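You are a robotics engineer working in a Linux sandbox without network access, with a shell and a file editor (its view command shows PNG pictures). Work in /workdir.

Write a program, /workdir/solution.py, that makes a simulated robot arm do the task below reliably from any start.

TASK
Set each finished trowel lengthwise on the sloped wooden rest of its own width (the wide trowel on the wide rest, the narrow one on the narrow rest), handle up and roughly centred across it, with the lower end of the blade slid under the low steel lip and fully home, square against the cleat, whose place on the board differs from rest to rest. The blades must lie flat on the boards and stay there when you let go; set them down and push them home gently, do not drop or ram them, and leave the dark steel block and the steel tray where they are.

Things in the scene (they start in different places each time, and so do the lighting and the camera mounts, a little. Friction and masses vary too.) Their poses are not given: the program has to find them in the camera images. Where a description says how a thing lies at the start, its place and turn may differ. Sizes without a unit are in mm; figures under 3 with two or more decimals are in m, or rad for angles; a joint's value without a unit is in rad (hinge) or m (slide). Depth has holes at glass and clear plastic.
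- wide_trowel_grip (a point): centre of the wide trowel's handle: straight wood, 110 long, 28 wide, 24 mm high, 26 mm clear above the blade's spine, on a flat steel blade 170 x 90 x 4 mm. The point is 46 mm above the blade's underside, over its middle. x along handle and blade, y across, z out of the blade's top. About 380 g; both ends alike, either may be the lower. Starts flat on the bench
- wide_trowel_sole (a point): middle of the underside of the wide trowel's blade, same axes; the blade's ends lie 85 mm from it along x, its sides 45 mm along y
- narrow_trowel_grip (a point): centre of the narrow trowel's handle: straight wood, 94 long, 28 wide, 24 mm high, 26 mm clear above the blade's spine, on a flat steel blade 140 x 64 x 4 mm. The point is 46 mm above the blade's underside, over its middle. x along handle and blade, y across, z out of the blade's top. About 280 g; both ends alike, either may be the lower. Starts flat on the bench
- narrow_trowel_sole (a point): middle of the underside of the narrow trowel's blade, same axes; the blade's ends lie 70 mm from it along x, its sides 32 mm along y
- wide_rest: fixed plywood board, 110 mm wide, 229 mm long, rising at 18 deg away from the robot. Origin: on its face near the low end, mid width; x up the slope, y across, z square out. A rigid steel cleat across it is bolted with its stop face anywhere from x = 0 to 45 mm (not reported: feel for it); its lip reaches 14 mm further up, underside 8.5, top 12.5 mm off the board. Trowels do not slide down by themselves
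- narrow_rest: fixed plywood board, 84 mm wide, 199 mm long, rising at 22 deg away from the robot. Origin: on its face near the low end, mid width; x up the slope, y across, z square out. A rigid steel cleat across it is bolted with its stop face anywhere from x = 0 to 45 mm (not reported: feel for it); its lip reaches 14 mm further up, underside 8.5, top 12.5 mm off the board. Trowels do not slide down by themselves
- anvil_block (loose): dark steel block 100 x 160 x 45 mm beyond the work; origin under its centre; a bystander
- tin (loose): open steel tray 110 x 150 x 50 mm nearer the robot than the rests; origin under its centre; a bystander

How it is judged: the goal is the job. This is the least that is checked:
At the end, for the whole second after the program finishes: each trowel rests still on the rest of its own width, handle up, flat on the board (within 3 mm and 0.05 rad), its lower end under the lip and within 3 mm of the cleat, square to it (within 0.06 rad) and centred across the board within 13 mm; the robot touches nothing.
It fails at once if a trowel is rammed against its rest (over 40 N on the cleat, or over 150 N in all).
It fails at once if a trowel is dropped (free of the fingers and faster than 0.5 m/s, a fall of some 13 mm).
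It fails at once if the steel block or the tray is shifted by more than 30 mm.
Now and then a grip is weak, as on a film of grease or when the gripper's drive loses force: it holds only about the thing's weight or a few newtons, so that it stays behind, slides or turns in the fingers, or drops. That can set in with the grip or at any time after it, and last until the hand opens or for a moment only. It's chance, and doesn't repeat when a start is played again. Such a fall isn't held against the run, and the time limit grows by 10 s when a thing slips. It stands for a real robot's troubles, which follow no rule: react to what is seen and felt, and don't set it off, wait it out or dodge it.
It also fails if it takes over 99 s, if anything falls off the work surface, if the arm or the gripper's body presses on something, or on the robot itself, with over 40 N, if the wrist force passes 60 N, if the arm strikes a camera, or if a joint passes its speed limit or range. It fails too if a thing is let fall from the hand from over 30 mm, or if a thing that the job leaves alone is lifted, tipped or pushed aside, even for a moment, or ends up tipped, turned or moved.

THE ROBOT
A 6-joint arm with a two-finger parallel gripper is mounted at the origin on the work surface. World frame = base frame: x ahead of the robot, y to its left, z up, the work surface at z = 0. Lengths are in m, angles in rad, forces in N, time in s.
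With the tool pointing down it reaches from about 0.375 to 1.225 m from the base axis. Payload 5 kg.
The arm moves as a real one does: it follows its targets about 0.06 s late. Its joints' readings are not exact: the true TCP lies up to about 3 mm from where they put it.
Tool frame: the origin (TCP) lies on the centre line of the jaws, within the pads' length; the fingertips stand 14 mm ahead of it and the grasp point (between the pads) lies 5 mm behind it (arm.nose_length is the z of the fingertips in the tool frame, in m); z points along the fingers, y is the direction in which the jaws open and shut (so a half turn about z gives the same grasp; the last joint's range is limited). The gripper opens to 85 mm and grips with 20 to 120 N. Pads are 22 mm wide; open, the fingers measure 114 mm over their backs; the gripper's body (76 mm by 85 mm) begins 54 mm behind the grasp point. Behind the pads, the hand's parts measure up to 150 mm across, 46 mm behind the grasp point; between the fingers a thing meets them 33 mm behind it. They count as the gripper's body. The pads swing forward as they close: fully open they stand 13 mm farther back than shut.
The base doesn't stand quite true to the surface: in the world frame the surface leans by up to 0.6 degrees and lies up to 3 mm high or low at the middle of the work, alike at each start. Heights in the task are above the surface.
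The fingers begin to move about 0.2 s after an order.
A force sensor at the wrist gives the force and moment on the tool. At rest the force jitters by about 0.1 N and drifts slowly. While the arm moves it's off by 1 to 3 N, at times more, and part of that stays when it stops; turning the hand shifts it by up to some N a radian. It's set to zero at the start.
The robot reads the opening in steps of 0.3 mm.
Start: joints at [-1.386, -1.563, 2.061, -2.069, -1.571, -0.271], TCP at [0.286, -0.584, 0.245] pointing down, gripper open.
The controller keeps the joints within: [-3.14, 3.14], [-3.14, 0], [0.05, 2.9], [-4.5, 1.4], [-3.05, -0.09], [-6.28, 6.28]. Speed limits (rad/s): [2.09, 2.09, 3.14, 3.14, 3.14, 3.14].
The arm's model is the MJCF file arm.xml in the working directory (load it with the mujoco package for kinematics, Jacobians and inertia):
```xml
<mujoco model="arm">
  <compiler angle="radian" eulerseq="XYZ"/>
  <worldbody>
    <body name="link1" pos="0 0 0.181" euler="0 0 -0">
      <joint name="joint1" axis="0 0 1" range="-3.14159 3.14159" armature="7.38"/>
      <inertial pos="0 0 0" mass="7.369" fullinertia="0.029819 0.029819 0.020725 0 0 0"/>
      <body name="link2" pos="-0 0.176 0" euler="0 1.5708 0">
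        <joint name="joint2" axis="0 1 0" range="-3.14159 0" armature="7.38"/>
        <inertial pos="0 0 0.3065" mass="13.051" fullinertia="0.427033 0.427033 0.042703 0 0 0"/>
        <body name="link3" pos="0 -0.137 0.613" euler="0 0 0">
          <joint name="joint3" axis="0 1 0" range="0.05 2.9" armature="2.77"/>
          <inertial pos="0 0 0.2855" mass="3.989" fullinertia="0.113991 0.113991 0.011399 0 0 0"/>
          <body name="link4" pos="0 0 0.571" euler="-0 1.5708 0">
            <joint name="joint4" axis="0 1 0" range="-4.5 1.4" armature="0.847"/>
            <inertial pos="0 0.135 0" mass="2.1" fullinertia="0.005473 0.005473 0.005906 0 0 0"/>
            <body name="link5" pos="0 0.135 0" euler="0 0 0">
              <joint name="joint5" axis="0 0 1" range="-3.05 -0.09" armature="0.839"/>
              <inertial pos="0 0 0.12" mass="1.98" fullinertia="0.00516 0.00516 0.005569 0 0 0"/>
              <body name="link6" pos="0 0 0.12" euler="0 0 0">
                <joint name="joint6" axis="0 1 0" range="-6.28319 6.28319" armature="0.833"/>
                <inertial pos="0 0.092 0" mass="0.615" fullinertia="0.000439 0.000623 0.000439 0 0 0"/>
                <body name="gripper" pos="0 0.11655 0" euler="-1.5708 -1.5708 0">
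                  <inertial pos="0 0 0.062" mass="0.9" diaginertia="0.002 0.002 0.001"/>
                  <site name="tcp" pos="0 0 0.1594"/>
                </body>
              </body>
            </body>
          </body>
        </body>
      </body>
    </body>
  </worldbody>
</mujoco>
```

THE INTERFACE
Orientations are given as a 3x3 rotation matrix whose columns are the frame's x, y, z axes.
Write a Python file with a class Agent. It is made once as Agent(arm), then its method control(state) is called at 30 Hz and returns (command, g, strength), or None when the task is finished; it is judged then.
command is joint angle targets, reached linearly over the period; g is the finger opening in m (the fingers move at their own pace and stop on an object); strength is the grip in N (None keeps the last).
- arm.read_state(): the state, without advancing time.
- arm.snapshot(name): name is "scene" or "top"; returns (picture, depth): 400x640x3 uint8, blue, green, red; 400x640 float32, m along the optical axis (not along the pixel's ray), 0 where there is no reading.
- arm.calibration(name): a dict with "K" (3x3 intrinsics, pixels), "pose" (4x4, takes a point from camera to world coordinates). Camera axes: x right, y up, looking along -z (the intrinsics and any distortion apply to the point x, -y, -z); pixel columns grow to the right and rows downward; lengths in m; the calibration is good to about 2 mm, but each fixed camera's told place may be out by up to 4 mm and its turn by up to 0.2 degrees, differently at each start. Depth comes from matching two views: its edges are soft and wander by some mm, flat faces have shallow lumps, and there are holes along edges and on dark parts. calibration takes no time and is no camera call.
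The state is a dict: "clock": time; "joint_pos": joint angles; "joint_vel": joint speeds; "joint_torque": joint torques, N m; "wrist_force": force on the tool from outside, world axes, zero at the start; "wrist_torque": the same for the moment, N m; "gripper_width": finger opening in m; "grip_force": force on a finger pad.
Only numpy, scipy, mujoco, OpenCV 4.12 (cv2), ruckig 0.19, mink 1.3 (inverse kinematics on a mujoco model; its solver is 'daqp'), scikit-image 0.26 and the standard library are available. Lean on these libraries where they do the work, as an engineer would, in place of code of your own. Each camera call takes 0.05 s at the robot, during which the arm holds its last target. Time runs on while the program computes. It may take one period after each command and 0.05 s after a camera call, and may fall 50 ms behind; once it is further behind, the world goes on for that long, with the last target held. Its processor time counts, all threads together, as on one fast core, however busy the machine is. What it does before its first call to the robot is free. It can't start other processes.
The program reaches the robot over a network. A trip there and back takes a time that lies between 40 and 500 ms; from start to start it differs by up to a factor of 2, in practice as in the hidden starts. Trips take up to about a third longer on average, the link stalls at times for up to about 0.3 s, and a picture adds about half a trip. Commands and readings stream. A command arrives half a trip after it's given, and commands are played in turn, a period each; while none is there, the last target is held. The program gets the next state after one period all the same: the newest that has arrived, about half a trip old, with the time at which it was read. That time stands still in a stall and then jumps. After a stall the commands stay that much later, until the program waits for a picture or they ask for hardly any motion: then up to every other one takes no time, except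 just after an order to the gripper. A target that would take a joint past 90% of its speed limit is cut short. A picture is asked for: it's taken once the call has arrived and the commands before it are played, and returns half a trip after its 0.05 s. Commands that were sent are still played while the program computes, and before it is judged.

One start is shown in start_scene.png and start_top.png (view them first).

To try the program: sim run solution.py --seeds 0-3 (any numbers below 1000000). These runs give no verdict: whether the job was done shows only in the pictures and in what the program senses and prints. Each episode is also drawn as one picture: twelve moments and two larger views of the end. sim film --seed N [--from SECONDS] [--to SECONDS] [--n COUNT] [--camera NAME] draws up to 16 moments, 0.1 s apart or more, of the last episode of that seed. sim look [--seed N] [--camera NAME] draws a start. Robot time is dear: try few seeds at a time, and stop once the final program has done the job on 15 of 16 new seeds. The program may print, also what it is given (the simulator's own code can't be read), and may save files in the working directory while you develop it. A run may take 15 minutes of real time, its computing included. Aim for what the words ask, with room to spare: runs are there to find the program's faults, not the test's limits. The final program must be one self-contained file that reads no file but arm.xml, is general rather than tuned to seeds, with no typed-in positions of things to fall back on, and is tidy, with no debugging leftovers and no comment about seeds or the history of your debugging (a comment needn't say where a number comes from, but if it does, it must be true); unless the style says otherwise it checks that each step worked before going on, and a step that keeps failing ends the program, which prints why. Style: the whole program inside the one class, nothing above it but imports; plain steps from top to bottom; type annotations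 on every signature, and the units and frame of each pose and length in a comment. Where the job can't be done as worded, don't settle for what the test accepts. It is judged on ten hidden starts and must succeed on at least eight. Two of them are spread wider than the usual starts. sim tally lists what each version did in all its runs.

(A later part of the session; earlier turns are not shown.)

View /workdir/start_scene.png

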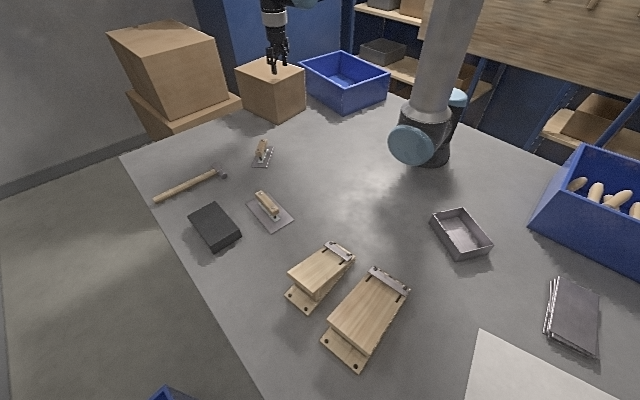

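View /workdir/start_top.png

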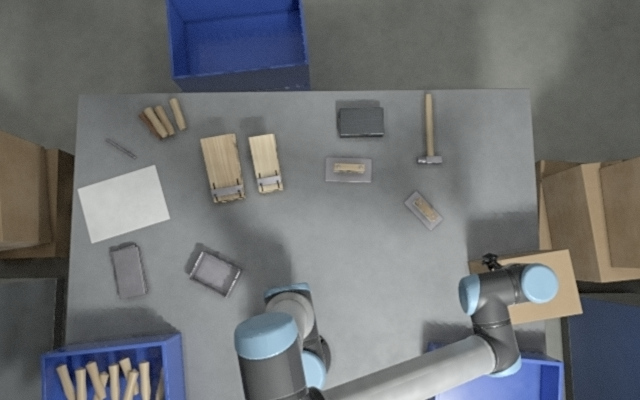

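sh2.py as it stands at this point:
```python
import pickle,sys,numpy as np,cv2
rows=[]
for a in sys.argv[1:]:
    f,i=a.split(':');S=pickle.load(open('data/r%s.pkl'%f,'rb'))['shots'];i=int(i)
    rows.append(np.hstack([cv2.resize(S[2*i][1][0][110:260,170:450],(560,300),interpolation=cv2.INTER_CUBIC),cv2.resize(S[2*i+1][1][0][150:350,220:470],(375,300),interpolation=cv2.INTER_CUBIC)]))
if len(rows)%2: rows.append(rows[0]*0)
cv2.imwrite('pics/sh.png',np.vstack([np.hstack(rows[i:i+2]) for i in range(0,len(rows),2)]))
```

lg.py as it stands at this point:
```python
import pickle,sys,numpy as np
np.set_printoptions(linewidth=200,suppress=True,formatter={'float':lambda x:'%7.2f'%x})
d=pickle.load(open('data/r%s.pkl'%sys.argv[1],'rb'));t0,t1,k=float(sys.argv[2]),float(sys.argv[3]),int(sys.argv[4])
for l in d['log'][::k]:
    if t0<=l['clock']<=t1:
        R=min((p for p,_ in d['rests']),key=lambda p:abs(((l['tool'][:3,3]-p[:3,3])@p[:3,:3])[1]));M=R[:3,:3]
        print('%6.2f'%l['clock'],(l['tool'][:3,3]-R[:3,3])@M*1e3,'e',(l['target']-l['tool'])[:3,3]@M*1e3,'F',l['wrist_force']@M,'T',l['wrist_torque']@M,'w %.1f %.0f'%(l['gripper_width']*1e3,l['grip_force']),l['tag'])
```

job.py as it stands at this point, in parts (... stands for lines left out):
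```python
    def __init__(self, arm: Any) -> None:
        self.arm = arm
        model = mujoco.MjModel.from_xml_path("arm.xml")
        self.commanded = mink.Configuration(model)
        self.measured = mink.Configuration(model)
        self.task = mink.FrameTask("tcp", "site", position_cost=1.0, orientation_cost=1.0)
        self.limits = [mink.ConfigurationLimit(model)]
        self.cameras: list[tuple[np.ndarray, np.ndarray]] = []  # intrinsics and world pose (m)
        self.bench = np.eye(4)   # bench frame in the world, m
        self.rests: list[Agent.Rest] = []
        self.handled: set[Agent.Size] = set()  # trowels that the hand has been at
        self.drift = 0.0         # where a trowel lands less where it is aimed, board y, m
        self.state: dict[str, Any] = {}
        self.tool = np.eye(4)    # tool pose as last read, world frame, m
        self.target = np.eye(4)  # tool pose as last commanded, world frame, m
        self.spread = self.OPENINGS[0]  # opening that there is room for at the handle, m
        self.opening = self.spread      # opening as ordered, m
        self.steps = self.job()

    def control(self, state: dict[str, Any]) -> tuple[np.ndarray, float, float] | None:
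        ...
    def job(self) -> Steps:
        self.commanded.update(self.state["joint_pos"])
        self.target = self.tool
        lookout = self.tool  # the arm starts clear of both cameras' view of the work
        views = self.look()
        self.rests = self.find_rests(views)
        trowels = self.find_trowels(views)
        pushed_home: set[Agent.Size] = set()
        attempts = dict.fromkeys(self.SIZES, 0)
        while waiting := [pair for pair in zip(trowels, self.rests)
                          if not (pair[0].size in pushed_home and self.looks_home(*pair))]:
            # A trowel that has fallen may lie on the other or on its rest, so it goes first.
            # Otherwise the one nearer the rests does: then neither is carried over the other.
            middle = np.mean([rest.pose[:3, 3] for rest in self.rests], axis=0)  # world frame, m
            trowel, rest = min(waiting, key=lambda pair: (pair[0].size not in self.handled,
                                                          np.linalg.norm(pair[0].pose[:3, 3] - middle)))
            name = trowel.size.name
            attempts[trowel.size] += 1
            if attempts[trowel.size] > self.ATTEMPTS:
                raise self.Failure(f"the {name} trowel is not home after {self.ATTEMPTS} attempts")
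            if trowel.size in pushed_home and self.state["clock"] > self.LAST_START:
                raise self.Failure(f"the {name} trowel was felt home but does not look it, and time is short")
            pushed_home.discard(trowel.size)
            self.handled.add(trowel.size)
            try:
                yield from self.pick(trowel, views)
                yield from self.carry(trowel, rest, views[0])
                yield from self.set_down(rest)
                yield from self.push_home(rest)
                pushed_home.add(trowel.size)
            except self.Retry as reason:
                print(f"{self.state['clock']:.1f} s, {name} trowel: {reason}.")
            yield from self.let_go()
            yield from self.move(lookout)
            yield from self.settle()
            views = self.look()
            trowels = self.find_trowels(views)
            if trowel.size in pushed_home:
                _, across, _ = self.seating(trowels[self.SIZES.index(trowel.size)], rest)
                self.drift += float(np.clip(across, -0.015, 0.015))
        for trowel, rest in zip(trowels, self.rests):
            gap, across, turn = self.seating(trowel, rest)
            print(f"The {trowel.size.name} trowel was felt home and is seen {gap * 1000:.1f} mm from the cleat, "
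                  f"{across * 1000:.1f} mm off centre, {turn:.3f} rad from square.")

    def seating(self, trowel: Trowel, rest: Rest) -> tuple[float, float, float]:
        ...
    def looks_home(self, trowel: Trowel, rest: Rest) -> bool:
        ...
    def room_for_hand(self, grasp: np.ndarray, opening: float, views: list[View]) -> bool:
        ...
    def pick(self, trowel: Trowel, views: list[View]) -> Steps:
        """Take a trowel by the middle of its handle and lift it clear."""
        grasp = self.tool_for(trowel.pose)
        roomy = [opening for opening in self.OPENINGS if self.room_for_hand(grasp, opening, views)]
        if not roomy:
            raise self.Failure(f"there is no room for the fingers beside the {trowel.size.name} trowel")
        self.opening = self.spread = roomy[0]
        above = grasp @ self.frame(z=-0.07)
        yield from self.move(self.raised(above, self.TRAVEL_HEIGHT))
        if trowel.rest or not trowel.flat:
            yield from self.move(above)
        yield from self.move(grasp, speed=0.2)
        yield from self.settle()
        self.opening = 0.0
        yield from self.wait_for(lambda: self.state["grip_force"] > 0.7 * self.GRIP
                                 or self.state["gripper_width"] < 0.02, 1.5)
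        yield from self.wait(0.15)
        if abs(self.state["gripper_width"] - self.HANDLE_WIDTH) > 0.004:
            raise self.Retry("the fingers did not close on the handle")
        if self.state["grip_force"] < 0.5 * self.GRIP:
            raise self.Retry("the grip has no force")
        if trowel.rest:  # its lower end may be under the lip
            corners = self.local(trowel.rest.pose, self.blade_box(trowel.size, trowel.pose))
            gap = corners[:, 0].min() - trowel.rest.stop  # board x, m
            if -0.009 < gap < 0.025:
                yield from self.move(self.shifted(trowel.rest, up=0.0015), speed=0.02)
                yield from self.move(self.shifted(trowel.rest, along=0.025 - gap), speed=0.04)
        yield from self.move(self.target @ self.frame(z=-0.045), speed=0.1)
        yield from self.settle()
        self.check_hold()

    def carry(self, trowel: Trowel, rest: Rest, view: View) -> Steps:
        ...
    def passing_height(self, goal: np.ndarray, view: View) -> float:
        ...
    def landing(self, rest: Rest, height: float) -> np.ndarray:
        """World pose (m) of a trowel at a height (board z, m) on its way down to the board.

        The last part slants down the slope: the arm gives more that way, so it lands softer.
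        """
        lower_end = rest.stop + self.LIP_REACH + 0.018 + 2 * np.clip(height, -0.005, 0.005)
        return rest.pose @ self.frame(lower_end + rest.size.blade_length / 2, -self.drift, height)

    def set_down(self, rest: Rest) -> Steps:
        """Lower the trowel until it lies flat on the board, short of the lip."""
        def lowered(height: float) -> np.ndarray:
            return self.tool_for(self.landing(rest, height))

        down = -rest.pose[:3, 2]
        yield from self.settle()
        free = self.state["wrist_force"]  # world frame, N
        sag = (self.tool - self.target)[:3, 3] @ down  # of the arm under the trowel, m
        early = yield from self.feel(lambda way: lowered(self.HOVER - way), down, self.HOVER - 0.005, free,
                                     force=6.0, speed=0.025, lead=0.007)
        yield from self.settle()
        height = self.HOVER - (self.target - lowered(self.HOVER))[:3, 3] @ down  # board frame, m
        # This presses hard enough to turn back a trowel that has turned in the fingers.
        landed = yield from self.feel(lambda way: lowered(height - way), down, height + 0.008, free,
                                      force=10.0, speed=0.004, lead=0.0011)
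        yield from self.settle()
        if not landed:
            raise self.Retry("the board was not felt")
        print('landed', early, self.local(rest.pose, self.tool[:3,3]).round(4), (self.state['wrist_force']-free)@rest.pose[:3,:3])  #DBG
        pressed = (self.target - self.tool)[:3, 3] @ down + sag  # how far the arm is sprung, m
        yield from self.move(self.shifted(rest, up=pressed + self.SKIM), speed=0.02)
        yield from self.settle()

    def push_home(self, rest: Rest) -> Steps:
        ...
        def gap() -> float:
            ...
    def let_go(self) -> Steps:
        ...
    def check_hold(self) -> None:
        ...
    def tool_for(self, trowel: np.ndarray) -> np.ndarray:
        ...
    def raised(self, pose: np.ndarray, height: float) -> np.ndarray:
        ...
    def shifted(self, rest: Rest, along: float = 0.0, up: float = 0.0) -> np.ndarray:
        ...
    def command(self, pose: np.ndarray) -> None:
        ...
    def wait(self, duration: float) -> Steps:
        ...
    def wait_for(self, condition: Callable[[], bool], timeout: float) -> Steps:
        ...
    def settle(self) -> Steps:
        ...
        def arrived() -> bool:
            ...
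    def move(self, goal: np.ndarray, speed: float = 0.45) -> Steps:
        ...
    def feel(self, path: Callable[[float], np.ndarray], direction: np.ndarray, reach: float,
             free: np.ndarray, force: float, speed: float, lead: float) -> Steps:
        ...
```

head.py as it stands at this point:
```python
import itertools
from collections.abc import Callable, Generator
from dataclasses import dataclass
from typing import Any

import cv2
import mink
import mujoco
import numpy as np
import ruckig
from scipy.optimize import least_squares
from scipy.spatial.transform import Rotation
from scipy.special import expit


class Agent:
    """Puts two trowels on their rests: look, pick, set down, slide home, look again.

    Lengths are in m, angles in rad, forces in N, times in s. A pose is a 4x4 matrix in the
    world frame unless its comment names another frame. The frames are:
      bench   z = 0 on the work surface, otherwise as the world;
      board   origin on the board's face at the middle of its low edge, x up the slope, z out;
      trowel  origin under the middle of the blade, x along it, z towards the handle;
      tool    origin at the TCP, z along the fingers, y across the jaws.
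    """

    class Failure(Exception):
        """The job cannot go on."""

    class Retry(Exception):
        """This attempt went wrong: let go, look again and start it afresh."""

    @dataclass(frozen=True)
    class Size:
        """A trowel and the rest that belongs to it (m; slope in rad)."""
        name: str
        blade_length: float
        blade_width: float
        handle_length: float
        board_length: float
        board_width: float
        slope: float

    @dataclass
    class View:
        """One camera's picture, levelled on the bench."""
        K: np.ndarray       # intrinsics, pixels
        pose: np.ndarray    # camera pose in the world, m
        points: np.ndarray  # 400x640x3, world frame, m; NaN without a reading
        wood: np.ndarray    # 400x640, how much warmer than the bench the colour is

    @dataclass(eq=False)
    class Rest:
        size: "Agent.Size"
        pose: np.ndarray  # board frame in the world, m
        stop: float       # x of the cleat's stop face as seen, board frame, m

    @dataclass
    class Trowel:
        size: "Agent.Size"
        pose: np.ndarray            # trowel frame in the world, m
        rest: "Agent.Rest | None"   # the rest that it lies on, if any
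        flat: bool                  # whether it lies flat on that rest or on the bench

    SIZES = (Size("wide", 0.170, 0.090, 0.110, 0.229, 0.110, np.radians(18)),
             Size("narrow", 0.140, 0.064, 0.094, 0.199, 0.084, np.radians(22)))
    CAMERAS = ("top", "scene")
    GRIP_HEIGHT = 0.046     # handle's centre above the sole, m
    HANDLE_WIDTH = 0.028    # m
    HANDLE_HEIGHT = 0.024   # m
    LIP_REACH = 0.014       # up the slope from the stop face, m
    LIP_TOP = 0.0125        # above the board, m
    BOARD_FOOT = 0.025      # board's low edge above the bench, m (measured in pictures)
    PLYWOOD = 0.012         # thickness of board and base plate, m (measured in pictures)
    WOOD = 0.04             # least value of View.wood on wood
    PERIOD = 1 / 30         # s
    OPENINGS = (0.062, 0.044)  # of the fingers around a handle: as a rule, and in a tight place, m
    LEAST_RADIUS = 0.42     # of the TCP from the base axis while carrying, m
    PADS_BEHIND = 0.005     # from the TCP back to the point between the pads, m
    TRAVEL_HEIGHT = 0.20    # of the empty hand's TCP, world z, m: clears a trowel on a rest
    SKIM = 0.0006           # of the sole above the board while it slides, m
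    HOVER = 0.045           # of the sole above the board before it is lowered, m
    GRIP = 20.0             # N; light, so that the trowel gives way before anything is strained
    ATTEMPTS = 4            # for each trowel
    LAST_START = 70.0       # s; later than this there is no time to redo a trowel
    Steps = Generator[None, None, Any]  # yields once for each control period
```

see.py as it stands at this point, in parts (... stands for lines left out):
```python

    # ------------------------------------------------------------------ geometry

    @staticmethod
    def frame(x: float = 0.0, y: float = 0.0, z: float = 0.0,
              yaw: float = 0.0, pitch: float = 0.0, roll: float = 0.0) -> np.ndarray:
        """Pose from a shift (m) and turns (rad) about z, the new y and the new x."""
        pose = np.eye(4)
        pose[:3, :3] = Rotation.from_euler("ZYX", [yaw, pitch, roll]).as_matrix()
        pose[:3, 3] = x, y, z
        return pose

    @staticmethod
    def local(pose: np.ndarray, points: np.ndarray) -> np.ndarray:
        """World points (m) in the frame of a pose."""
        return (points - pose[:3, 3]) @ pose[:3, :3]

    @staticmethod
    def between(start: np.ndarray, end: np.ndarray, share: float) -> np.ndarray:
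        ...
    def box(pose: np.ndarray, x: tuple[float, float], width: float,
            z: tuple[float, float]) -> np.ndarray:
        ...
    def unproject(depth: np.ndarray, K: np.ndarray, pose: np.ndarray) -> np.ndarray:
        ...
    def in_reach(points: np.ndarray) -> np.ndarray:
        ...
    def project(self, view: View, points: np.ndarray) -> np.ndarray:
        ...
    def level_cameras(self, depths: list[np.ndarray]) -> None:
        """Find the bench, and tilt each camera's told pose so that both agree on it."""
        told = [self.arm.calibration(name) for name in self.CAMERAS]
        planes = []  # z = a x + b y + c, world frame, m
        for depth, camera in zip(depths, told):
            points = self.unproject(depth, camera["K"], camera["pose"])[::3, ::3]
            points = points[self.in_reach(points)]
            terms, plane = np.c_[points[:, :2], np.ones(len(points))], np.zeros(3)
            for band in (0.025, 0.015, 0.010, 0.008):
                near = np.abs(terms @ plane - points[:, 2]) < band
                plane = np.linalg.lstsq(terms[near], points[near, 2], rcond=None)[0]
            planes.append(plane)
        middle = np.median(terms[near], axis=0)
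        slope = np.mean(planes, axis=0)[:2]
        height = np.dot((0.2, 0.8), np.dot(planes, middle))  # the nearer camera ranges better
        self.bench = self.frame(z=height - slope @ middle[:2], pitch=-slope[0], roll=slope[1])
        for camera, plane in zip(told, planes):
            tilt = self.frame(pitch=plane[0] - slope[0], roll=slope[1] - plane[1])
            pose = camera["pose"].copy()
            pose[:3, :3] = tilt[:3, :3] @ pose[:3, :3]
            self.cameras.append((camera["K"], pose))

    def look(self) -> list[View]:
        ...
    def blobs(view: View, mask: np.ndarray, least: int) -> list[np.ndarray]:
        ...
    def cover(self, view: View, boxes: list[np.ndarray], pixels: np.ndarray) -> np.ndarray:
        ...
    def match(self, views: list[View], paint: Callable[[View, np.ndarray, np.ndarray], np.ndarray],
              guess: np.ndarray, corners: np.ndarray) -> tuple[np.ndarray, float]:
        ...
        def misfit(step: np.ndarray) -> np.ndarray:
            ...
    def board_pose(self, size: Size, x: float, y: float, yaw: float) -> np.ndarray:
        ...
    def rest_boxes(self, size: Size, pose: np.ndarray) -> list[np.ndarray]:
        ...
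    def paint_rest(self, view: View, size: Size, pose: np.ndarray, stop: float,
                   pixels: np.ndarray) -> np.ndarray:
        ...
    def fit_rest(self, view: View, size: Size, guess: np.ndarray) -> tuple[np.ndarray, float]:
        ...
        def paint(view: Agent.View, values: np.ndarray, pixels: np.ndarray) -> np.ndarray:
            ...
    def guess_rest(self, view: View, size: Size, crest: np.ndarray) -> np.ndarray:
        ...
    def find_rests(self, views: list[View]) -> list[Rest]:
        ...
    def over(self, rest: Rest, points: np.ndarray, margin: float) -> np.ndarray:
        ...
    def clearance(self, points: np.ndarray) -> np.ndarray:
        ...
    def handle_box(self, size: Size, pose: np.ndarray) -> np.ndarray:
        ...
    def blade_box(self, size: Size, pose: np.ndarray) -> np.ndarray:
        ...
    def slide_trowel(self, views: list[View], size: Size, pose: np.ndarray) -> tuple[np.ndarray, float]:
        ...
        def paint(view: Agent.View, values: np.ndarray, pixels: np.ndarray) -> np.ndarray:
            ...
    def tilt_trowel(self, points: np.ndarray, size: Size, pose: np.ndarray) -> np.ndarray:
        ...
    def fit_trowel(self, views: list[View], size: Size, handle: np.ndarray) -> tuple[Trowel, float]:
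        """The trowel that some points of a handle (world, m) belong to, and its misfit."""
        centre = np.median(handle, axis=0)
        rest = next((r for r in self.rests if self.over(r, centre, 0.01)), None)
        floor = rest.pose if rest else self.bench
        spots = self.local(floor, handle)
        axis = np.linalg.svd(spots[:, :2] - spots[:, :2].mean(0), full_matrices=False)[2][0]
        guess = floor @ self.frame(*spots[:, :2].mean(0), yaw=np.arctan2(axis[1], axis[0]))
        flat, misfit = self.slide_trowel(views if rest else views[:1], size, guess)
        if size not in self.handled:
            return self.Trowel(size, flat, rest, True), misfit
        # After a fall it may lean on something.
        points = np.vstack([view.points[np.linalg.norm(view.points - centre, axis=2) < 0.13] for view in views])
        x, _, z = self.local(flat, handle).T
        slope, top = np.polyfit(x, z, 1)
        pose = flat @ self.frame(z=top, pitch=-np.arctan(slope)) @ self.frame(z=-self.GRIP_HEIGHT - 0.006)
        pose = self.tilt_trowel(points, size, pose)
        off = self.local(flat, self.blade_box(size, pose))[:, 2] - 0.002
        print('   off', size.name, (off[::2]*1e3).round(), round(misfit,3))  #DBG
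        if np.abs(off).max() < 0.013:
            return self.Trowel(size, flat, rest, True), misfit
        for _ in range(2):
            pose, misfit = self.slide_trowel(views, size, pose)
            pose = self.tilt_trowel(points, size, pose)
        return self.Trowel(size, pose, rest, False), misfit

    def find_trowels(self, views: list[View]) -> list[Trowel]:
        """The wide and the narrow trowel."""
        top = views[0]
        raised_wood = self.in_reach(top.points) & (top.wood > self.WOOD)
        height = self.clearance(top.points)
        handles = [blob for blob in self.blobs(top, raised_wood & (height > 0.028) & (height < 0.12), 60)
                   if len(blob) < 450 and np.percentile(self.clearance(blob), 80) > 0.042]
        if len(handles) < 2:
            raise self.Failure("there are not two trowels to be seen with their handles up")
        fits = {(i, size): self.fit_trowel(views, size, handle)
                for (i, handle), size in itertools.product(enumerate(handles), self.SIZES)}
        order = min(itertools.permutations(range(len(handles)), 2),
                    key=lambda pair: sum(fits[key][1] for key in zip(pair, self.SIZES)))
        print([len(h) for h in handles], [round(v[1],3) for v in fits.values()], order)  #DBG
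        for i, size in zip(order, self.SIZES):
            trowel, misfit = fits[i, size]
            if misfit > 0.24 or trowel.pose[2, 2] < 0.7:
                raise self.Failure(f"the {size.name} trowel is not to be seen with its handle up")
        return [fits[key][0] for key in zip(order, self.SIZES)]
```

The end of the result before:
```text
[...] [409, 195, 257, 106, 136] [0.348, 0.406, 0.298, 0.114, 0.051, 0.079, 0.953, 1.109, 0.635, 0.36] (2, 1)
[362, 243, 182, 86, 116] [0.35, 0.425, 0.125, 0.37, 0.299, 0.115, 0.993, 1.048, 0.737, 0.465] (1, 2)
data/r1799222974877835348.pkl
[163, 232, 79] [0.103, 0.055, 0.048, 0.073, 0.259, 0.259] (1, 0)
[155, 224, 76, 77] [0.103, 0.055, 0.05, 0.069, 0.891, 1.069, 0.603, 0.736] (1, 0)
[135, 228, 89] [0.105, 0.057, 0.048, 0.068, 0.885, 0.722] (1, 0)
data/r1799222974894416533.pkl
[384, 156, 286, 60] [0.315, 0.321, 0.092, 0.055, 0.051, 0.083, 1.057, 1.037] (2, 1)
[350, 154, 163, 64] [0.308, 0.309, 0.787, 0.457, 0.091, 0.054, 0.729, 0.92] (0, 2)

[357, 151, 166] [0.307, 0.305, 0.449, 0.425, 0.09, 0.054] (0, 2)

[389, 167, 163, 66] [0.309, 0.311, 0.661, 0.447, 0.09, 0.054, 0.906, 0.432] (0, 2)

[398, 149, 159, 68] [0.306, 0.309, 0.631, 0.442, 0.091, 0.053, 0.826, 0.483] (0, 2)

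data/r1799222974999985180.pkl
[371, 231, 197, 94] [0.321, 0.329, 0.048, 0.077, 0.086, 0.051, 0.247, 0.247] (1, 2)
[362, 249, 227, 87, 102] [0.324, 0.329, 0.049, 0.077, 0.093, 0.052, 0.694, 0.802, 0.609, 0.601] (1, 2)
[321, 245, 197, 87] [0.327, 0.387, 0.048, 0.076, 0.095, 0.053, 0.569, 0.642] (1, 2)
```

```bash
cd /workdir; sed -i 's/WOOD = 0.04 /WOOD = 0.03 /' head.py; sed -i 's/misfit > 0.24/misfit > 0.25/' see.py
cat head.py job.py see.py dbg.py > dev.py
python3 - <<'E'
s=open('dev.py').read()
s=s.replace('grasp = self.tool_for(trowel.pose)','grasp = self.tool_for(trowel.pose) @ (self.frame(z=-0.015) if trowel.size.name=="wide" else self.frame(pitch=0.3 if not trowel.rest else 0))')
s=s.replace("                pushed_home.add(trowel.size)\n","                if attempts[trowel.size]>1 or trowel.size.name=='wide': pushed_home.add(trowel.size)\n")
open('exp.py','w').write(s)
E
sim run exp.py --seeds 24-25 | grep -v 'drawn\|off \[\|^    \['
```

```text
seed 24: stopped at 12.17 s: the force at the wrist passed 60 N (12.17 s, 0.68 s of it while the program computed)
  peaks (forces smoothed over 0.04 s; joint_speed as a share of its limit): {'wrist_N': 60.11, 'joint_speed': 0.53}
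  printed:
       room 0.062 0
       room 0.044 0
seed 25: stopped at 12.23 s: the force at the wrist passed 60 N (12.23 s, 0.48 s of it while the program computed)
  peaks (forces smoothed over 0.04 s; joint_speed as a share of its limit): {'wrist_N': 60.21, 'joint_speed': 0.39}
  printed:
       room 0.062 0
       room 0.044 0
2 run
```

```bash
cd /workdir; python3 - <<'E'
s=open('see.py').read()
a=s.index("    def look(");b=s.index("    @staticmethod\n    def blobs")
s=s[:a]+'''    def view(self, camera: str, picture: np.ndarray, depth: np.ndarray) -> View:
        """A camera's picture and depth (m), the depth scaled so that the bench is at its height."""
        K, pose = self.cameras[camera]
        points = self.unproject(depth, K, pose)
        height = self.local(self.bench, points)[..., 2]
        on_bench = self.in_reach(points) & (np.abs(height) < 0.02)
        eye = self.local(self.bench, pose[:3, 3])[2]  # camera above the bench, m
        points = pose[:3, 3] + (points - pose[:3, 3]) * eye / (eye - np.median(height[on_bench]))
        colour = picture.astype(np.float32)
        wood = (colour[..., 2] - colour[..., 0]) / (cv2.GaussianBlur(colour.sum(2), (0, 0), 1.5) + 10)
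        return self.View(K, pose, points, wood - np.median(wood[on_bench]))

    def look(self) -> list[View]:
        """The views of the top and the scene camera."""
        shots = [self.arm.snapshot(name) for name in self.CAMERAS]
        if not self.cameras:
            self.level_cameras([depth for _, depth in shots])
        return [self.view(name, *shot) for name, shot in zip(self.CAMERAS, shots)]

'''+s[b:]
s=s.replace("for camera, plane in zip(told, planes):","for name, camera, plane in zip(self.CAMERAS, told, planes):").replace('self.cameras.append((camera["K"], pose))','self.cameras[name] = camera["K"], pose')
s=s.replace("    def find_trowels(",'''    def sinking(self, rest: Rest) -> float:
        """How far (m) the trowel held over a rest has slipped towards the fingertips."""
        points = self.view("scene", *self.arm.snapshot("scene")).points
        gripped = self.tool @ self.frame(z=self.GRIP_HEIGHT - self.PADS_BEHIND, roll=np.pi)  # trowel, world, m
        spots = self.local(gripped, points)
        points = points[(np.linalg.norm(spots, axis=2) < 0.11) & (np.abs(spots[..., 0]) > 0.02)
                        & (self.local(rest.pose, points)[..., 2] > 0.006)]
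        pose = self.tilt_trowel(points, rest.size, gripped)
        on_blade = np.abs(self.local(pose, points)[:, 2] - 0.004) < 0.004
        grip = self.local(gripped, (pose @ self.frame(z=self.GRIP_HEIGHT))[:3, 3])
        print('sink', on_blade.sum(), round(1000*(self.GRIP_HEIGHT - grip[2]),1), (gripped.T@pose)[2,:2].round(2))  #DBG
        if on_blade.sum() < 80:  # the blade is not seen: take the worst
            return self.MOST_SINKING
        return float(np.clip(self.GRIP_HEIGHT - grip[2], 0.0, self.MOST_SINKING))

    def find_trowels(''')
open('see.py','w').write(s)
s=open('head.py').read()
s=s.replace("    GRIP = 20.0 ","    MOST_SINKING = 0.028    # a handle that slips further than this leaves the fingers, m\n    GRIP = 20.0 ").replace("light, so that the trowel gives way before anything is strained","light, so that the board can turn a trowel in the fingers")
open('head.py','w').write(s)
s=open('job.py').read()
s=s.replace("self.cameras: list[tuple[np.ndarray, np.ndarray]] = []","self.cameras: dict[str, tuple[np.ndarray, np.ndarray]] = {}")
a=s.index("        def lowered(");b=s.index("        if not landed:")
s=s[:a]+'''        def lowered(height: float) -> np.ndarray:
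            """World tool pose (m) that has the sole at a height (board z, m)."""
            return self.tool_for(self.landing(rest, height)) @ self.frame(z=-sunk)

        down = -rest.pose[:3, 2]
        yield from self.settle()
        self.check_hold()
        free = self.state["wrist_force"]  # world frame, N
        sag = (self.tool - self.target)[:3, 3] @ down  # of the arm under the trowel, m
        sunk = self.sinking(rest)
        yield
        self.check_hold()
        yield from self.move(lowered(self.CREEP_FROM), speed=0.07)
        yield from self.settle()
        # This presses hard enough to turn back a trowel that has turned in the fingers.
        landed = yield from self.feel(lambda way: lowered(self.CREEP_FROM - way), down,
                                      self.CREEP_FROM + sunk + 0.007, free, force=11.0, speed=0.004, lead=0.0011)
        yield from self.settle()
'''+s[b:]
s=s.replace("print('landed', early,","print('landed',").replace("np.clip(height, -0.005, 0.005)","np.clip(height, -0.005, self.CREEP_FROM)")
open('job.py','w').write(s)
s=open('head.py').read()
s=s.replace("    MOST_SINKING","    CREEP_FROM = 0.006      # of the sole above the board; from here on it feels its way, m\n    MOST_SINKING")
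open('head.py','w').write(s)
E
cat head.py job.py see.py dbg.py > dev.py
python3 - <<'E'
s=open('dev.py').read()
s=s.replace('grasp = self.tool_for(trowel.pose)','grasp = self.tool_for(trowel.pose) @ (self.frame(z=-0.015) if trowel.size.name=="wide" else self.frame(pitch=0.3 if not trowel.rest else 0))')
s=s.replace("                pushed_home.add(trowel.size)\n","                if attempts[trowel.size]>1 or trowel.size.name=='wide': pushed_home.add(trowel.size)\n")
open('exp.py','w').write(s)
E
sim run exp.py --seeds 24-25 | grep -v 'drawn\|off \[\|^    \[\|room 0'
```

```text
seed 24: ran (75.56 s, 3.44 s of it while the program computed)
  peaks (forces smoothed over 0.04 s; joint_speed as a share of its limit): {'wrist_N': 17.75, 'joint_speed': 0.65}
  printed:
    sink 1165 15.6 [ 0.01 -0.01]
    landed [0.1516 0.     0.0569] [ 3.75232818 -0.25707289 11.91437925]
    home True 0.0049 [ 9.88733406 -1.17517313  2.3204481 ]
       off wide [ -4.  18. -17.   6.] 0.333
       off wide [-3. -3.  2.  2.] 0.1
       off wide [-3. -6. -3. -6.] 0.083
       off wide [ 33.  40. -14.  -7.] 0.246
    sink 339 0.4 [-0.27 -0.02]
    landed [ 0.1542 -0.0045  0.0399] [ 6.14181202  1.01198561 19.40392506]
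    home True 0.0046 [10.08840592 -0.82921786  1.88898915]
       off wide [ -1.  16. -13.   4.] 0.328
       off narrow [ -9. -14.  -4.  -9.] 0.341
       off wide [-6. -4.  1.  3.] 0.278
       off narrow [-2. -3.  2.  1.] 0.111
       off wide [-3. -3.  2.  3.] 0.102
       off narrow [-2. -3.  2.  1.] 0.352
       off wide [ 2. 48. 21. 68.] 0.323
       off narrow [20. 75. 30. 84.] 0.33
       off wide [ 69.  79. -12.  -3.] 0.237
       off narrow [92. 91. 10.  9.] 0.237
    sink 387 0.8 [-0.02  0.  ]
    landed [ 0.1556 -0.0044  0.0411] [ 4.21371092  0.99503178 14.29581221]
    home True -0.0008 [ 9.82660528 -0.71390985  1.48258282]
       off wide [  1.  19. -11.   7.] 0.331
       off narrow [ -5. -13.  -0.  -8.] 0.343
       off wide [-6. -4. -0.  2.] 0.277
       off narrow [-2. -3.  0. -0.] 0.111
       off wide [-3. -3.  1.  2.] 0.103
       off narrow [-2. -3.  1. -0.] 0.352
       off wide [87. 31. 60.  4.] 0.255
       off narrow [ 95.  38. 100.  43.] 0.272
       off wide [ 32.  38. -13.  -6.] 0.247
       off narrow [ 28.  31. -11.  -8.] 0.247
    The wide trowel was felt home and is seen -1.3 mm from the cleat, 4.4 mm off centre, 0.000 rad from square.
    The narrow trowel was felt home and is seen -0.0 mm from the cleat, 0.1 mm off centre, -0.007 rad from square.
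    log 1799223292184134031
seed 25: ran (75.91 s, 1.88 s of it while the program computed)
  peaks (forces smoothed over 0.04 s; joint_speed as a share of its limit): {'wrist_N': 18.85, 'joint_speed': 0.53}
  printed:
    sink 544 15.0 [-0.01 -0.03]
    landed [ 1.474e-01 -1.000e-04  5.630e-02] [ 4.12482185  2.38032399 15.49069491]
    home True 0.0015 [10.42360112  1.30798959  1.74460501]
       off wide [  2.  25. -12.  10.] 0.349
       off wide [-3. -4.  1. -0.] 0.109
       off wide [-5. -4. -8. -8.] 0.09
    sink 324 -0.5 [-0.29  0.01]
    landed [0.1168 0.0004 0.039 ] [ 6.72622558  1.24703809 20.74568075]
    home True 0.0009 [10.94956886  1.22653087  2.51196827]
       off wide [  7.  25. -11.   8.] 0.353
       off narrow [-33. -12.  -1.  19.] 0.363
       off wide [-3. -3.  1.  1.] 0.108
       off narrow [-1. -2. -3. -3.] 0.317
       off wide [-5. -5. -2. -2.] 0.268
       off narrow [-4. -4.  1.  1.] 0.132
       off wide [-7. 44. 14. 65.] 0.32
       off narrow [ 3. 30. 24. 51.] 0.371
    sink 303 1.5 [0.01 0.03]
    landed [0.1178 0.0004 0.041 ] [ 5.55408645  0.65454828 18.09714595]
    home True 0.0036 [11.64929338  1.31976698  1.73793399]
       off wide [  4.  27. -12.  10.] 0.356
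       off narrow [-29. -10.  -3.  16.] 0.365
       off wide [-2. -5.  1. -2.] 0.108
       off narrow [-0. -3. -2. -5.] 0.318
       off wide [-6. -6.  0. -0.] 0.266
       off narrow [-4. -5.  2.  1.] 0.131
    The wide trowel was felt home and is seen 1.5 mm from the cleat, -0.5 mm off centre, 0.009 rad from square.
    The narrow trowel was felt home and is seen 4.2 mm from the cleat, -0.0 mm off centre, 0.003 rad from square.
    log 1799223292189966789
2 run
```

```bash
cd /workdir; python3 - <<'E'
s=open('see.py').read()
s=s.replace('''        raised_wood = self.in_reach(top.points) & (top.wood > self.WOOD)
        height = self.clearance(top.points)
        handles = [blob for blob in self.blobs(top, raised_wood & (height > 0.028) & (height < 0.12), 60)
''','''        height = self.clearance(top.points)
        raised_wood = self.in_reach(top.points) & (top.wood > self.WOOD) & (height > 0.028) & (height < 0.12)
        unchanged = np.abs(top.points[..., 2] - self.scenery) < 0.015
        handles = [blob for blob in self.blobs(top, raised_wood & ~unchanged, 60)
''')
s=s.replace("    def find_trowels(",'''    def remember_scenery(self, top: View, trowels: list[Trowel]) -> None:
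        """Note the heights of all but the trowels, so that other wood is not later taken for one."""
        self.scenery = top.points[..., 2].copy()
        for trowel in trowels:
            self.scenery[np.linalg.norm(self.local(trowel.pose, top.points), axis=2) < 0.11] = np.nan

    def find_trowels(''')
open('see.py','w').write(s)
s=open('job.py').read()
s=s.replace("        self.handled:","        self.scenery: np.ndarray | float = np.nan  # world z (m) at each top pixel at the start\n        self.handled:")
s=s.replace("        pushed_home: set","        self.remember_scenery(views[0], trowels)\n        pushed_home: set")
open('job.py','w').write(s)
E
cat > drop.py <<'E'


_B2 = Agent
class Agent(_B2):
    def carry(s, trowel, rest, view):
        s.n=getattr(s,'n',0)+1
        if s.n>4: raise s.Failure('test over')
        rng=np.random.default_rng()
        goal=s.landing(rest,s.HOVER)[:3,3]
        d0=np.linalg.norm((s.target[:3,3]-goal)[:2]); dist=rng.uniform(0.03,min(0.33,d0))
        done=s.n>3 or d0<0.08; k=-1
        gen=super().carry(trowel, rest, view)
        try:
          for _ in gen:
            if not done and np.linalg.norm((s.target[:3,3]-goal)[:2])<dist+0.05:
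                done=True; s.opening=0.04; k=0; print('drop at',s.local(rest.pose,s.target[:3,3]).round(3))
            elif k>=0:
                k+=1
                if k>12: s.opening=0.0
            yield
        finally: pass
        if k>=0: s.opening=0.0; yield from s.wait(0.8)
E
cat head.py job.py see.py dbg.py > dev.py; cat dev.py drop.py > exp.py; sim run exp.py --seeds 26-29 | grep -v 'drawn\|room 0.044'
```

```text
seed 26: ran (69.87 s, 1.29 s of it while the program computed)
  peaks (forces smoothed over 0.04 s; joint_speed as a share of its limit): {'wrist_N': 14.08, 'joint_speed': 0.58}
  printed:
    [353, 198, 256, 125] [0.325, 0.325, 0.085, 0.048, 0.055, 0.079, 0.245, 0.245] (2, 1)
       room 0.062 0
    drop at [ 0.034 -0.343  0.112]
    8.7 s, narrow trowel: it slipped out of the fingers.
       off narrow [-2. -1. -2. -1.] 0.072
       off narrow [-3. -1. -1.  1.] 0.079
    [210, 232] [0.099, 0.072, 0.055, 0.079] (1, 0)
       room 0.062 8
    drop at [ 0.008 -0.204  0.122]
    21.4 s, narrow trowel: it slipped out of the fingers.
       off narrow [-1.  3. -1.  3.] 0.08
       off narrow [-1. -3. -3. -4.] 0.057
    [236, 186] [0.054, 0.08, 0.086, 0.057] (0, 1)
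       room 0.062 1
    drop at [0.029 0.    0.114]
    36.1 s, narrow trowel: it slipped out of the fingers.
       off narrow [-3. -3. -2. -2.] 0.063
       off narrow [ 0.  1. -1. -1.] 0.079
    [211, 255] [0.083, 0.063, 0.054, 0.079] (1, 0)
       room 0.062 0
    sink 514 -0.6 [-0.04 -0.  ]
    landed [1.362e-01 1.000e-04 4.110e-02] [ 4.5398765  -0.9055078  15.60517885]
    home True -0.0012 [ 1.06769035e+01 -3.25530193e-03  2.06172347e+00]
       off narrow [-4. -4.  2.  2.] 0.109
       off narrow [-2.  3. -2.  2.] 0.079
    [203, 240] [0.28, 0.109, 0.054, 0.079] (1, 0)
       room 0.062 0
    Giving up: test over.
    log 1799223366483626225
seed 27: ran (28.52 s, 0.81 s of it while the program computed)
  peaks (forces smoothed over 0.04 s; joint_speed as a share of its limit): {'wrist_N': 45.6, 'joint_speed': 0.64}
  printed:
    [403, 249, 252] [0.326, 0.322, 0.049, 0.067, 0.09, 0.051] (1, 2)
       room 0.062 0
    drop at [ 0.016 -0.213  0.116]
    12.7 s, wide trowel: it slipped out of the fingers.
       off wide [ 2. 56. -8. 45.] 0.182
       off wide [-7. -3. -2.  2.] 0.089
    [354, 253] [0.125, 0.173, 0.089, 0.051] (0, 1)
       room 0.062 11
    Giving up: the arm does not reach its target.
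    log 1799223366436224795
seed 28: ran (79.55 s, 1.51 s of it while the program computed)
  peaks (forces smoothed over 0.04 s; joint_speed as a share of its limit): {'wrist_N': 9.75, 'joint_speed': 0.62}
  printed:
    [375, 255, 202, 82, 89] [0.328, 0.322, 0.052, 0.07, 0.087, 0.054, 0.357, 0.362, 0.546, 0.488] (1, 2)
       room 0.062 0
    drop at [ 0.017 -0.194  0.119]
    13.0 s, wide trowel: it slipped out of the fingers.
       off wide [-0. -3. -2. -5.] 0.059
       off wide [-4. -5. -2. -2.] 0.087
    [262, 204] [0.059, 0.077, 0.087, 0.053] (0, 1)
       room 0.062 0
    drop at [-0.054 -0.083  0.082]
    25.9 s, wide trowel: it slipped out of the fingers.
       off wide [-3. -4. -4. -4.] 0.058
       off wide [-3. -4. -3. -4.] 0.087
    [231, 213] [0.058, 0.077, 0.087, 0.054] (0, 1)
       room 0.062 2
    drop at [-0.011 -0.036  0.126]
    41.0 s, wide trowel: it slipped out of the fingers.
       off wide [31. 32. -0.  1.] 0.101
       off wide [-5. -5. -2. -2.] 0.086
    [305, 223] [0.095, 0.232, 0.086, 0.053] (0, 1)
       room 0.062 0
    sink 1034 -0.6 [-0.01 -0.01]
    landed [0.1762 0.     0.041 ] [ 2.78927379 -1.04494711 10.81319249]
    home True 0.0 [10.73903239  0.06655263  1.41254547]
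       off wide [-4. -2.  2.  4.] 0.111
       off wide [-3. -3. -2. -2.] 0.088
    [255, 216] [0.111, 0.341, 0.088, 0.054] (0, 1)
       room 0.062 0
    Giving up: test over.
    log 1799223366345458189
seed 29: ran (73.68 s, 1.41 s of it while the program computed)
  peaks (forces smoothed over 0.04 s; joint_speed as a share of its limit): {'wrist_N': 13.52, 'joint_speed': 0.71}
  printed:
    [326, 184, 272, 90] [0.311, 0.322, 0.087, 0.052, 0.059, 0.073, 0.247, 0.247] (2, 1)
       room 0.062 0
    drop at [0.021 0.    0.114]
    11.9 s, narrow trowel: it slipped out of the fingers.
       off narrow [-2. -2. -4. -4.] 0.072
       off narrow [-3. -2. -3. -2.] 0.074
    [270, 234] [0.059, 0.072, 0.115, 0.074] (0, 1)
       room 0.062 1
    drop at [0.013 0.002 0.12 ]
    27.1 s, narrow trowel: it slipped out of the fingers.
       off narrow [-4. -5. -3. -4.] 0.072
       off narrow [-3. -5. -2. -4.] 0.08
    [250, 219] [0.06, 0.072, 0.137, 0.08] (0, 1)
       room 0.062 0
    drop at [-0.057  0.013  0.089]
    39.3 s, narrow trowel: it slipped out of the fingers.
       off narrow [-3. -4. -0. -2.] 0.072
       off narrow [-1. -5. -1. -5.] 0.079
       off narrow [-66. -72. -18. -24.] 0.25
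    [268, 201, 65] [0.059, 0.072, 0.12, 0.079, 0.25, 0.505] (0, 1)
       room 0.062 0
    sink 473 3.5 [-0.02  0.01]
    landed [1.323e-01 1.000e-04 4.440e-02] [ 3.72268446 -0.97647973 16.00905388]
    home True -0.0022 [ 9.56513816 -0.54701919  0.89556724]
       off narrow [-6. -2. -0.  4.] 0.148
       off narrow [-3. -2. -4. -2.] 0.072
    [213, 281] [0.358, 0.148, 0.06, 0.072] (1, 0)
       room 0.062 0
    Giving up: test over.
    log 1799223366352510900
4 run
```

```bash
cd /workdir; python3 sh2.py 1799223366436224795:0 1799223366436224795:1 1799223366345458189:3 1799223366352510900:3; python3 lg.py 1799223366436224795 21 29 3 | cut -c1-150
```

View /workdir/pics/sh.png

```text
 21.02 [  24.38   43.49  181.00] e [  11.24   99.56  -10.43] F [  -1.10   -0.04   -0.38] T [   1.15   -0.13   -0.48] w 62.1 0 pick/move
 21.13 [  25.05  -84.79  175.47] e [  10.59   59.64   -6.90] F [  -0.60    1.54   -0.97] T [   1.27   -0.20   -0.42] w 62.1 0 pick/move
 21.23 [  30.19  -55.69  172.05] e [   5.35   30.60   -3.81] F [  -1.45    2.10   -0.47] T [   1.32   -0.19   -0.43] w 62.1 0 pick/move
 21.32 [  33.39  -37.65  169.93] e [   0.59   12.54   -6.56] F [  -0.86    1.30    0.00] T [   1.36   -0.20   -0.43] w 62.1 0 pick/move
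 21.43 [  35.33  -26.86  168.71] e [  -5.66    1.69  -18.70] F [  -0.64    1.33   -0.37] T [   1.31   -0.18   -0.43] w 62.1 0 pick/move
 21.52 [  35.64  -24.92  168.46] e [ -12.35   -0.32  -38.23] F [  -0.18    0.65   -0.19] T [   1.19   -0.14   -0.39] w 62.1 0 pick/move
 21.62 [  35.48  -24.96  167.79] e [ -18.56   -0.36  -57.33] F [  -0.33    0.43    0.90] T [   1.08   -0.16   -0.36] w 62.1 0 pick/move
 21.73 [  33.55  -24.93  161.09] e [ -20.94   -0.43  -64.00] F [   0.22    1.05    2.16] T [   1.05   -0.15   -0.34] w 62.1 0 pick/move
 21.83 [  28.68  -24.98  145.96] e [ -17.64   -0.40  -53.72] F [   1.21    0.47    1.38] T [   1.07   -0.14   -0.35] w 62.1 0 pick/move
 21.93 [  21.98  -25.16  125.72] e [ -11.06   -0.25  -33.85] F [  -0.73   -0.17   -0.39] T [   1.18   -0.15   -0.39] w 62.1 0 pick/move
 22.02 [  16.06  -25.39  108.19] e [  -6.03   -1.66  -18.39] F [  -0.52   -0.50   -1.14] T [   1.25   -0.17   -0.40] w 62.1 0 pick/move
 22.12 [  11.92  -25.55   95.92] e [  -5.42   -7.98  -14.27] F [  -1.20    0.87   -1.22] T [   1.27   -0.18   -0.43] w 62.1 0 pick/move
 22.23 [  10.61  -25.56   91.85] e [  -9.88  -18.55  -23.51] F [  -0.48    0.48   -0.78] T [   1.21   -0.15   -0.39] w 62.1 0 pick/move
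 22.33 [  10.79  -25.66   91.52] e [ -16.12  -29.57  -37.17] F [   0.15    0.74    0.49] T [   1.15   -0.14   -0.38] w 62.1 0 pick/move
 22.43 [   9.86  -27.70   88.92] e [ -19.64  -35.71  -44.86] F [  -0.05    1.80    0.85] T [   1.16   -0.15   -0.36] w 62.1 0 pick/move
 22.53 [   5.70  -35.55   78.99] e [ -17.12  -30.87  -38.73] F [  -0.80    1.09    0.87] T [   1.16   -0.16   -0.37] w 62.1 0 pick/move
 22.62 [   0.08  -45.58   66.41] e [ -11.62  -21.05  -26.41] F [   0.32    0.25   -0.33] T [   1.17   -0.16   -0.38] w 62.1 0 pick/settle/wait
 22.73 [  -6.59  -57.39   51.63] e [  -4.95   -9.24  -11.63] F [  -1.17    0.21   -1.29] T [   1.16   -0.15   -0.39] w 62.1 0 pick/settle/wait
 22.82 [ -10.49  -64.19   43.17] e [  -1.05   -2.44   -3.17] F [  -1.20   -0.72   -1.44] T [   1.16   -0.15   -0.37] w 62.1 0 pick/settle/wait
 22.93 [ -11.85  -66.76   39.93] e [   0.31    0.13    0.07] F [  -0.53    0.17   -0.58] T [   1.16   -0.14   -0.38] w 62.1 0 pick/settle/wait_for
 23.02 [ -11.66  -66.74   39.89] e [   0.13    0.11    0.11] F [  -0.26    0.55   -0.26] T [   1.16   -0.16   -0.36] w 62.1 0 pick/wait_for
 23.13 [ -11.55  -66.65   39.98] e [   0.01    0.02    0.02] F [  -0.03    0.60   -0.20] T [   1.15   -0.15   -0.38] w 62.1 0 pick/wait_for
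 23.23 [ -11.54  -66.63   39.99] e [   0.01   -0.00    0.01] F [  -0.11    0.55   -0.26] T [   1.17   -0.14   -0.38] w 62.1 0 pick/wait_for
 23.33 [ -11.54  -66.63   40.00] e [   0.01    0.00    0.00] F [  -0.17    0.43   -0.10] T [   1.16   -0.15   -0.39] w 62.1 0 pick/wait_for
 23.43 [ -11.54  -66.63   40.00] e [  -0.00    0.00   -0.00] F [  -0.23    0.48   -0.23] T [   1.15   -0.15   -0.38] w 62.1 0 pick/wait_for
 23.53 [ -11.53  -66.63   40.01] e [  -0.00    0.00   -0.00] F [  -0.10    0.53   -0.24] T [   1.16   -0.17   -0.37] w 61.6 0 pick/wait_for
 23.63 [ -11.53  -66.63   40.00] e [  -0.00    0.00   -0.00] F [  -0.18    0.51   -0.32] T [   1.17   -0.15   -0.37] w 47.7 0 pick/wait_for
 23.73 [ -11.54  -66.63   40.00] e [   0.00    0.00    0.00] F [  -0.12    0.50   -0.28] T [   1.15   -0.15   -0.39] w 32.7 0 pick/wait_for
 23.83 [ -11.30  -66.74   40.20] e [  -0.24    0.11   -0.20] F [   1.07   -2.13    6.59] T [  -0.68    0.41    0.23] w 28.0 19 pick/wait
 23.93 [ -11.29  -66.74   40.21] e [  -0.23    0.14   -0.17] F [   1.12   -2.13    6.47] T [  -0.65    0.39    0.22] w 28.0 19 pick/move
 24.03 [ -11.30  -66.74   40.20] e [   0.67    1.76    1.88] F [   1.08   -2.04    6.61] T [  -0.64    0.40    0.21] w 28.0 19 pick/move
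 24.13 [ -11.30  -66.74   40.20] e [   3.38    6.76    8.16] F [   0.93   -2.16    6.32] T [  -0.64    0.40    0.21] w 28.0 19 pick/move
 24.23 [ -11.29  -66.74   40.22] e [   6.46   12.43   15.28] F [   1.05   -2.18    6.60] T [  -0.64    0.38    0.23] w 28.0 19 pick/move
 24.33 [ -11.35  -66.55   40.41] e [   9.61   17.90   22.22] F [  -0.04   -4.01   -0.20] T [   0.05    0.01    0.10] w 28.0 20 pick/move
 24.43 [ -10.99  -64.58   43.09] e [  12.23   21.41   26.43] F [  -3.74  -10.34   -5.84] T [  -0.87    0.23    0.03] w 27.7 22 pick/move
 24.52 [  -8.75  -60.42   48.98] e [  11.55   20.10   24.12] F [  -3.43  -13.49    5.69] T [  -3.43    1.01    0.34] w 28.0 36 pick/move
 24.63 [  -6.32  -54.43   56.10] e [   9.23   14.32   17.27] F [  -9.23  -20.12  -27.45] T [   0.50   -0.20   -0.19] w 28.0 60 pick/settle/wait
 24.73 [  -3.58  -49.42   63.38] e [   6.49    9.31    9.98] F [ -10.84  -35.09  -10.77] T [  -6.55    1.73    0.82] w 28.0 87 pick/settle/wait
 24.83 [  -1.46  -45.07   69.49] e [   4.37    4.96    3.88] F [  -9.74  -34.13  -19.93] T [  -3.72    0.72    0.85] w 28.0 104 pick/settle/wait
 24.93 [  -0.56  -42.53   72.11] e [   3.47    2.42    1.25] F [ -19.52  -28.65   -7.84] T [  -5.53    4.28   -1.17] w 28.0 112 pick/settle/wait_for
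 25.03 [   0.13  -42.07   72.42] e [   2.78    1.96    0.95] F [ -12.87  -23.59   -8.23] T [  -4.08    2.42   -0.45] w 28.0 112 pick/settle/wait_for
 25.13 [   0.20  -42.03   72.48] e [   2.71    1.92    0.89] F [ -12.97  -23.11   -7.09] T [  -4.16    2.55   -0.45] w 28.0 112 pick/settle/wait_for
 25.23 [   0.19  -42.03   72.48] e [   2.72    1.92    0.89] F [ -12.98  -23.82   -7.03] T [  -4.24    2.65   -0.59] w 28.0 112 pick/settle/wait_for
 25.33 [   0.19  -42.03   72.48] e [   2.72    1.92    0.88] F [ -13.59  -23.46   -6.73] T [  -4.27    2.72   -0.59] w 28.0 112 pick/settle/wait_for
 25.43 [   0.19  -42.02   72.49] e [   2.71    1.91    0.88] F [ -13.28  -23.06   -6.87] T [  -4.19    2.63   -0.46] w 28.0 112 pick/settle/wait_for
 25.53 [   0.19  -42.03   72.48] e [   2.72    1.92    0.88] F [ -12.87  -23.62   -6.92] T [  -4.23    2.66   -0.55] w 28.0 112 pick/settle/wait_for
 25.63 [   0.20  -42.03   72.48] e [   2.71    1.92    0.89] F [ -13.58  -23.68   -6.60] T [  -4.31    2.77   -0.61] w 28.0 113 pick/settle/wait_for
 25.73 [   0.19  -42.03   72.48] e [   2.72    1.91    0.88] F [ -13.65  -22.97   -6.70] T [  -4.22    2.68   -0.47] w 28.0 112 pick/settle/wait_for
 25.83 [   0.19  -42.03   72.48] e [   2.72    1.92    0.89] F [ -12.79  -23.48   -6.91] T [  -4.20    2.61   -0.48] w 28.0 112 pick/settle/wait_for
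 25.93 [   0.19  -42.03   72.48] e [   2.72    1.92    0.88] F [ -13.25  -23.77   -6.67] T [  -4.28    2.70   -0.61] w 28.0 113 pick/settle/wait_for
 26.03 [   0.19  -42.03   72.48] e [   2.72    1.91    0.89] F [ -13.69  -23.24   -6.75] T [  -4.25    2.70   -0.55] w 28.0 112 pick/settle/wait_for
 26.12 [   0.19  -42.03   72.49] e [   2.72    1.92    0.88] F [ -12.85  -23.80   -7.06] T [  -4.23    2.66   -0.53] w 28.0 113 pick/settle/wait_for
 26.23 [   0.19  -42.03   72.48] e [   2.72    1.92    0.89] F [ -13.08  -23.95   -7.00] T [  -4.26    2.69   -0.61] w 28.0 112 pick/settle/wait_for
 26.33 [   0.19  -42.03   72.48] e [   2.72    1.91    0.88] F [ -13.77  -23.52   -6.78] T [  -4.28    2.74   -0.59] w 28.0 112 pick/settle/wait_for
 26.43 [   0.19  -42.03   72.48] e [   2.72    1.91    0.88] F [ -13.28  -23.07   -6.88] T [  -4.20    2.64   -0.47] w 28.0 112 pick/settle/wait_for
 26.52 [   0.19  -42.03   72.48] e [   2.72    1.91    0.88] F [ -13.22  -23.94   -6.91] T [  -4.28    2.72   -0.62] w 28.0 113 pick/settle/wait_for
 26.63 [   0.19  -42.03   72.48] e [   2.72    1.91    0.88] F [ -13.60  -23.78   -6.58] T [  -4.30    2.77   -0.61] w 28.0 113 pick/settle/wait_for
 26.73 [   0.19  -42.03   72.48] e [   2.72    1.92    0.89] F [ -12.93  -23.27   -7.15] T [  -4.16    2.57   -0.47] w 28.0 112 pick/settle/wait_for
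 26.83 [   0.19  -42.03   72.48] e [   2.72    1.92    0.88] F [ -12.96  -23.59   -7.04] T [  -4.19    2.59   -0.49] w 28.0 112 pick/settle/wait_for
 26.93 [   0.19  -42.04   72.48] e [   2.72    1.92    0.89] F [ -13.71  -23.45   -6.71] T [  -4.28    2.75   -0.56] w 28.0 112
```

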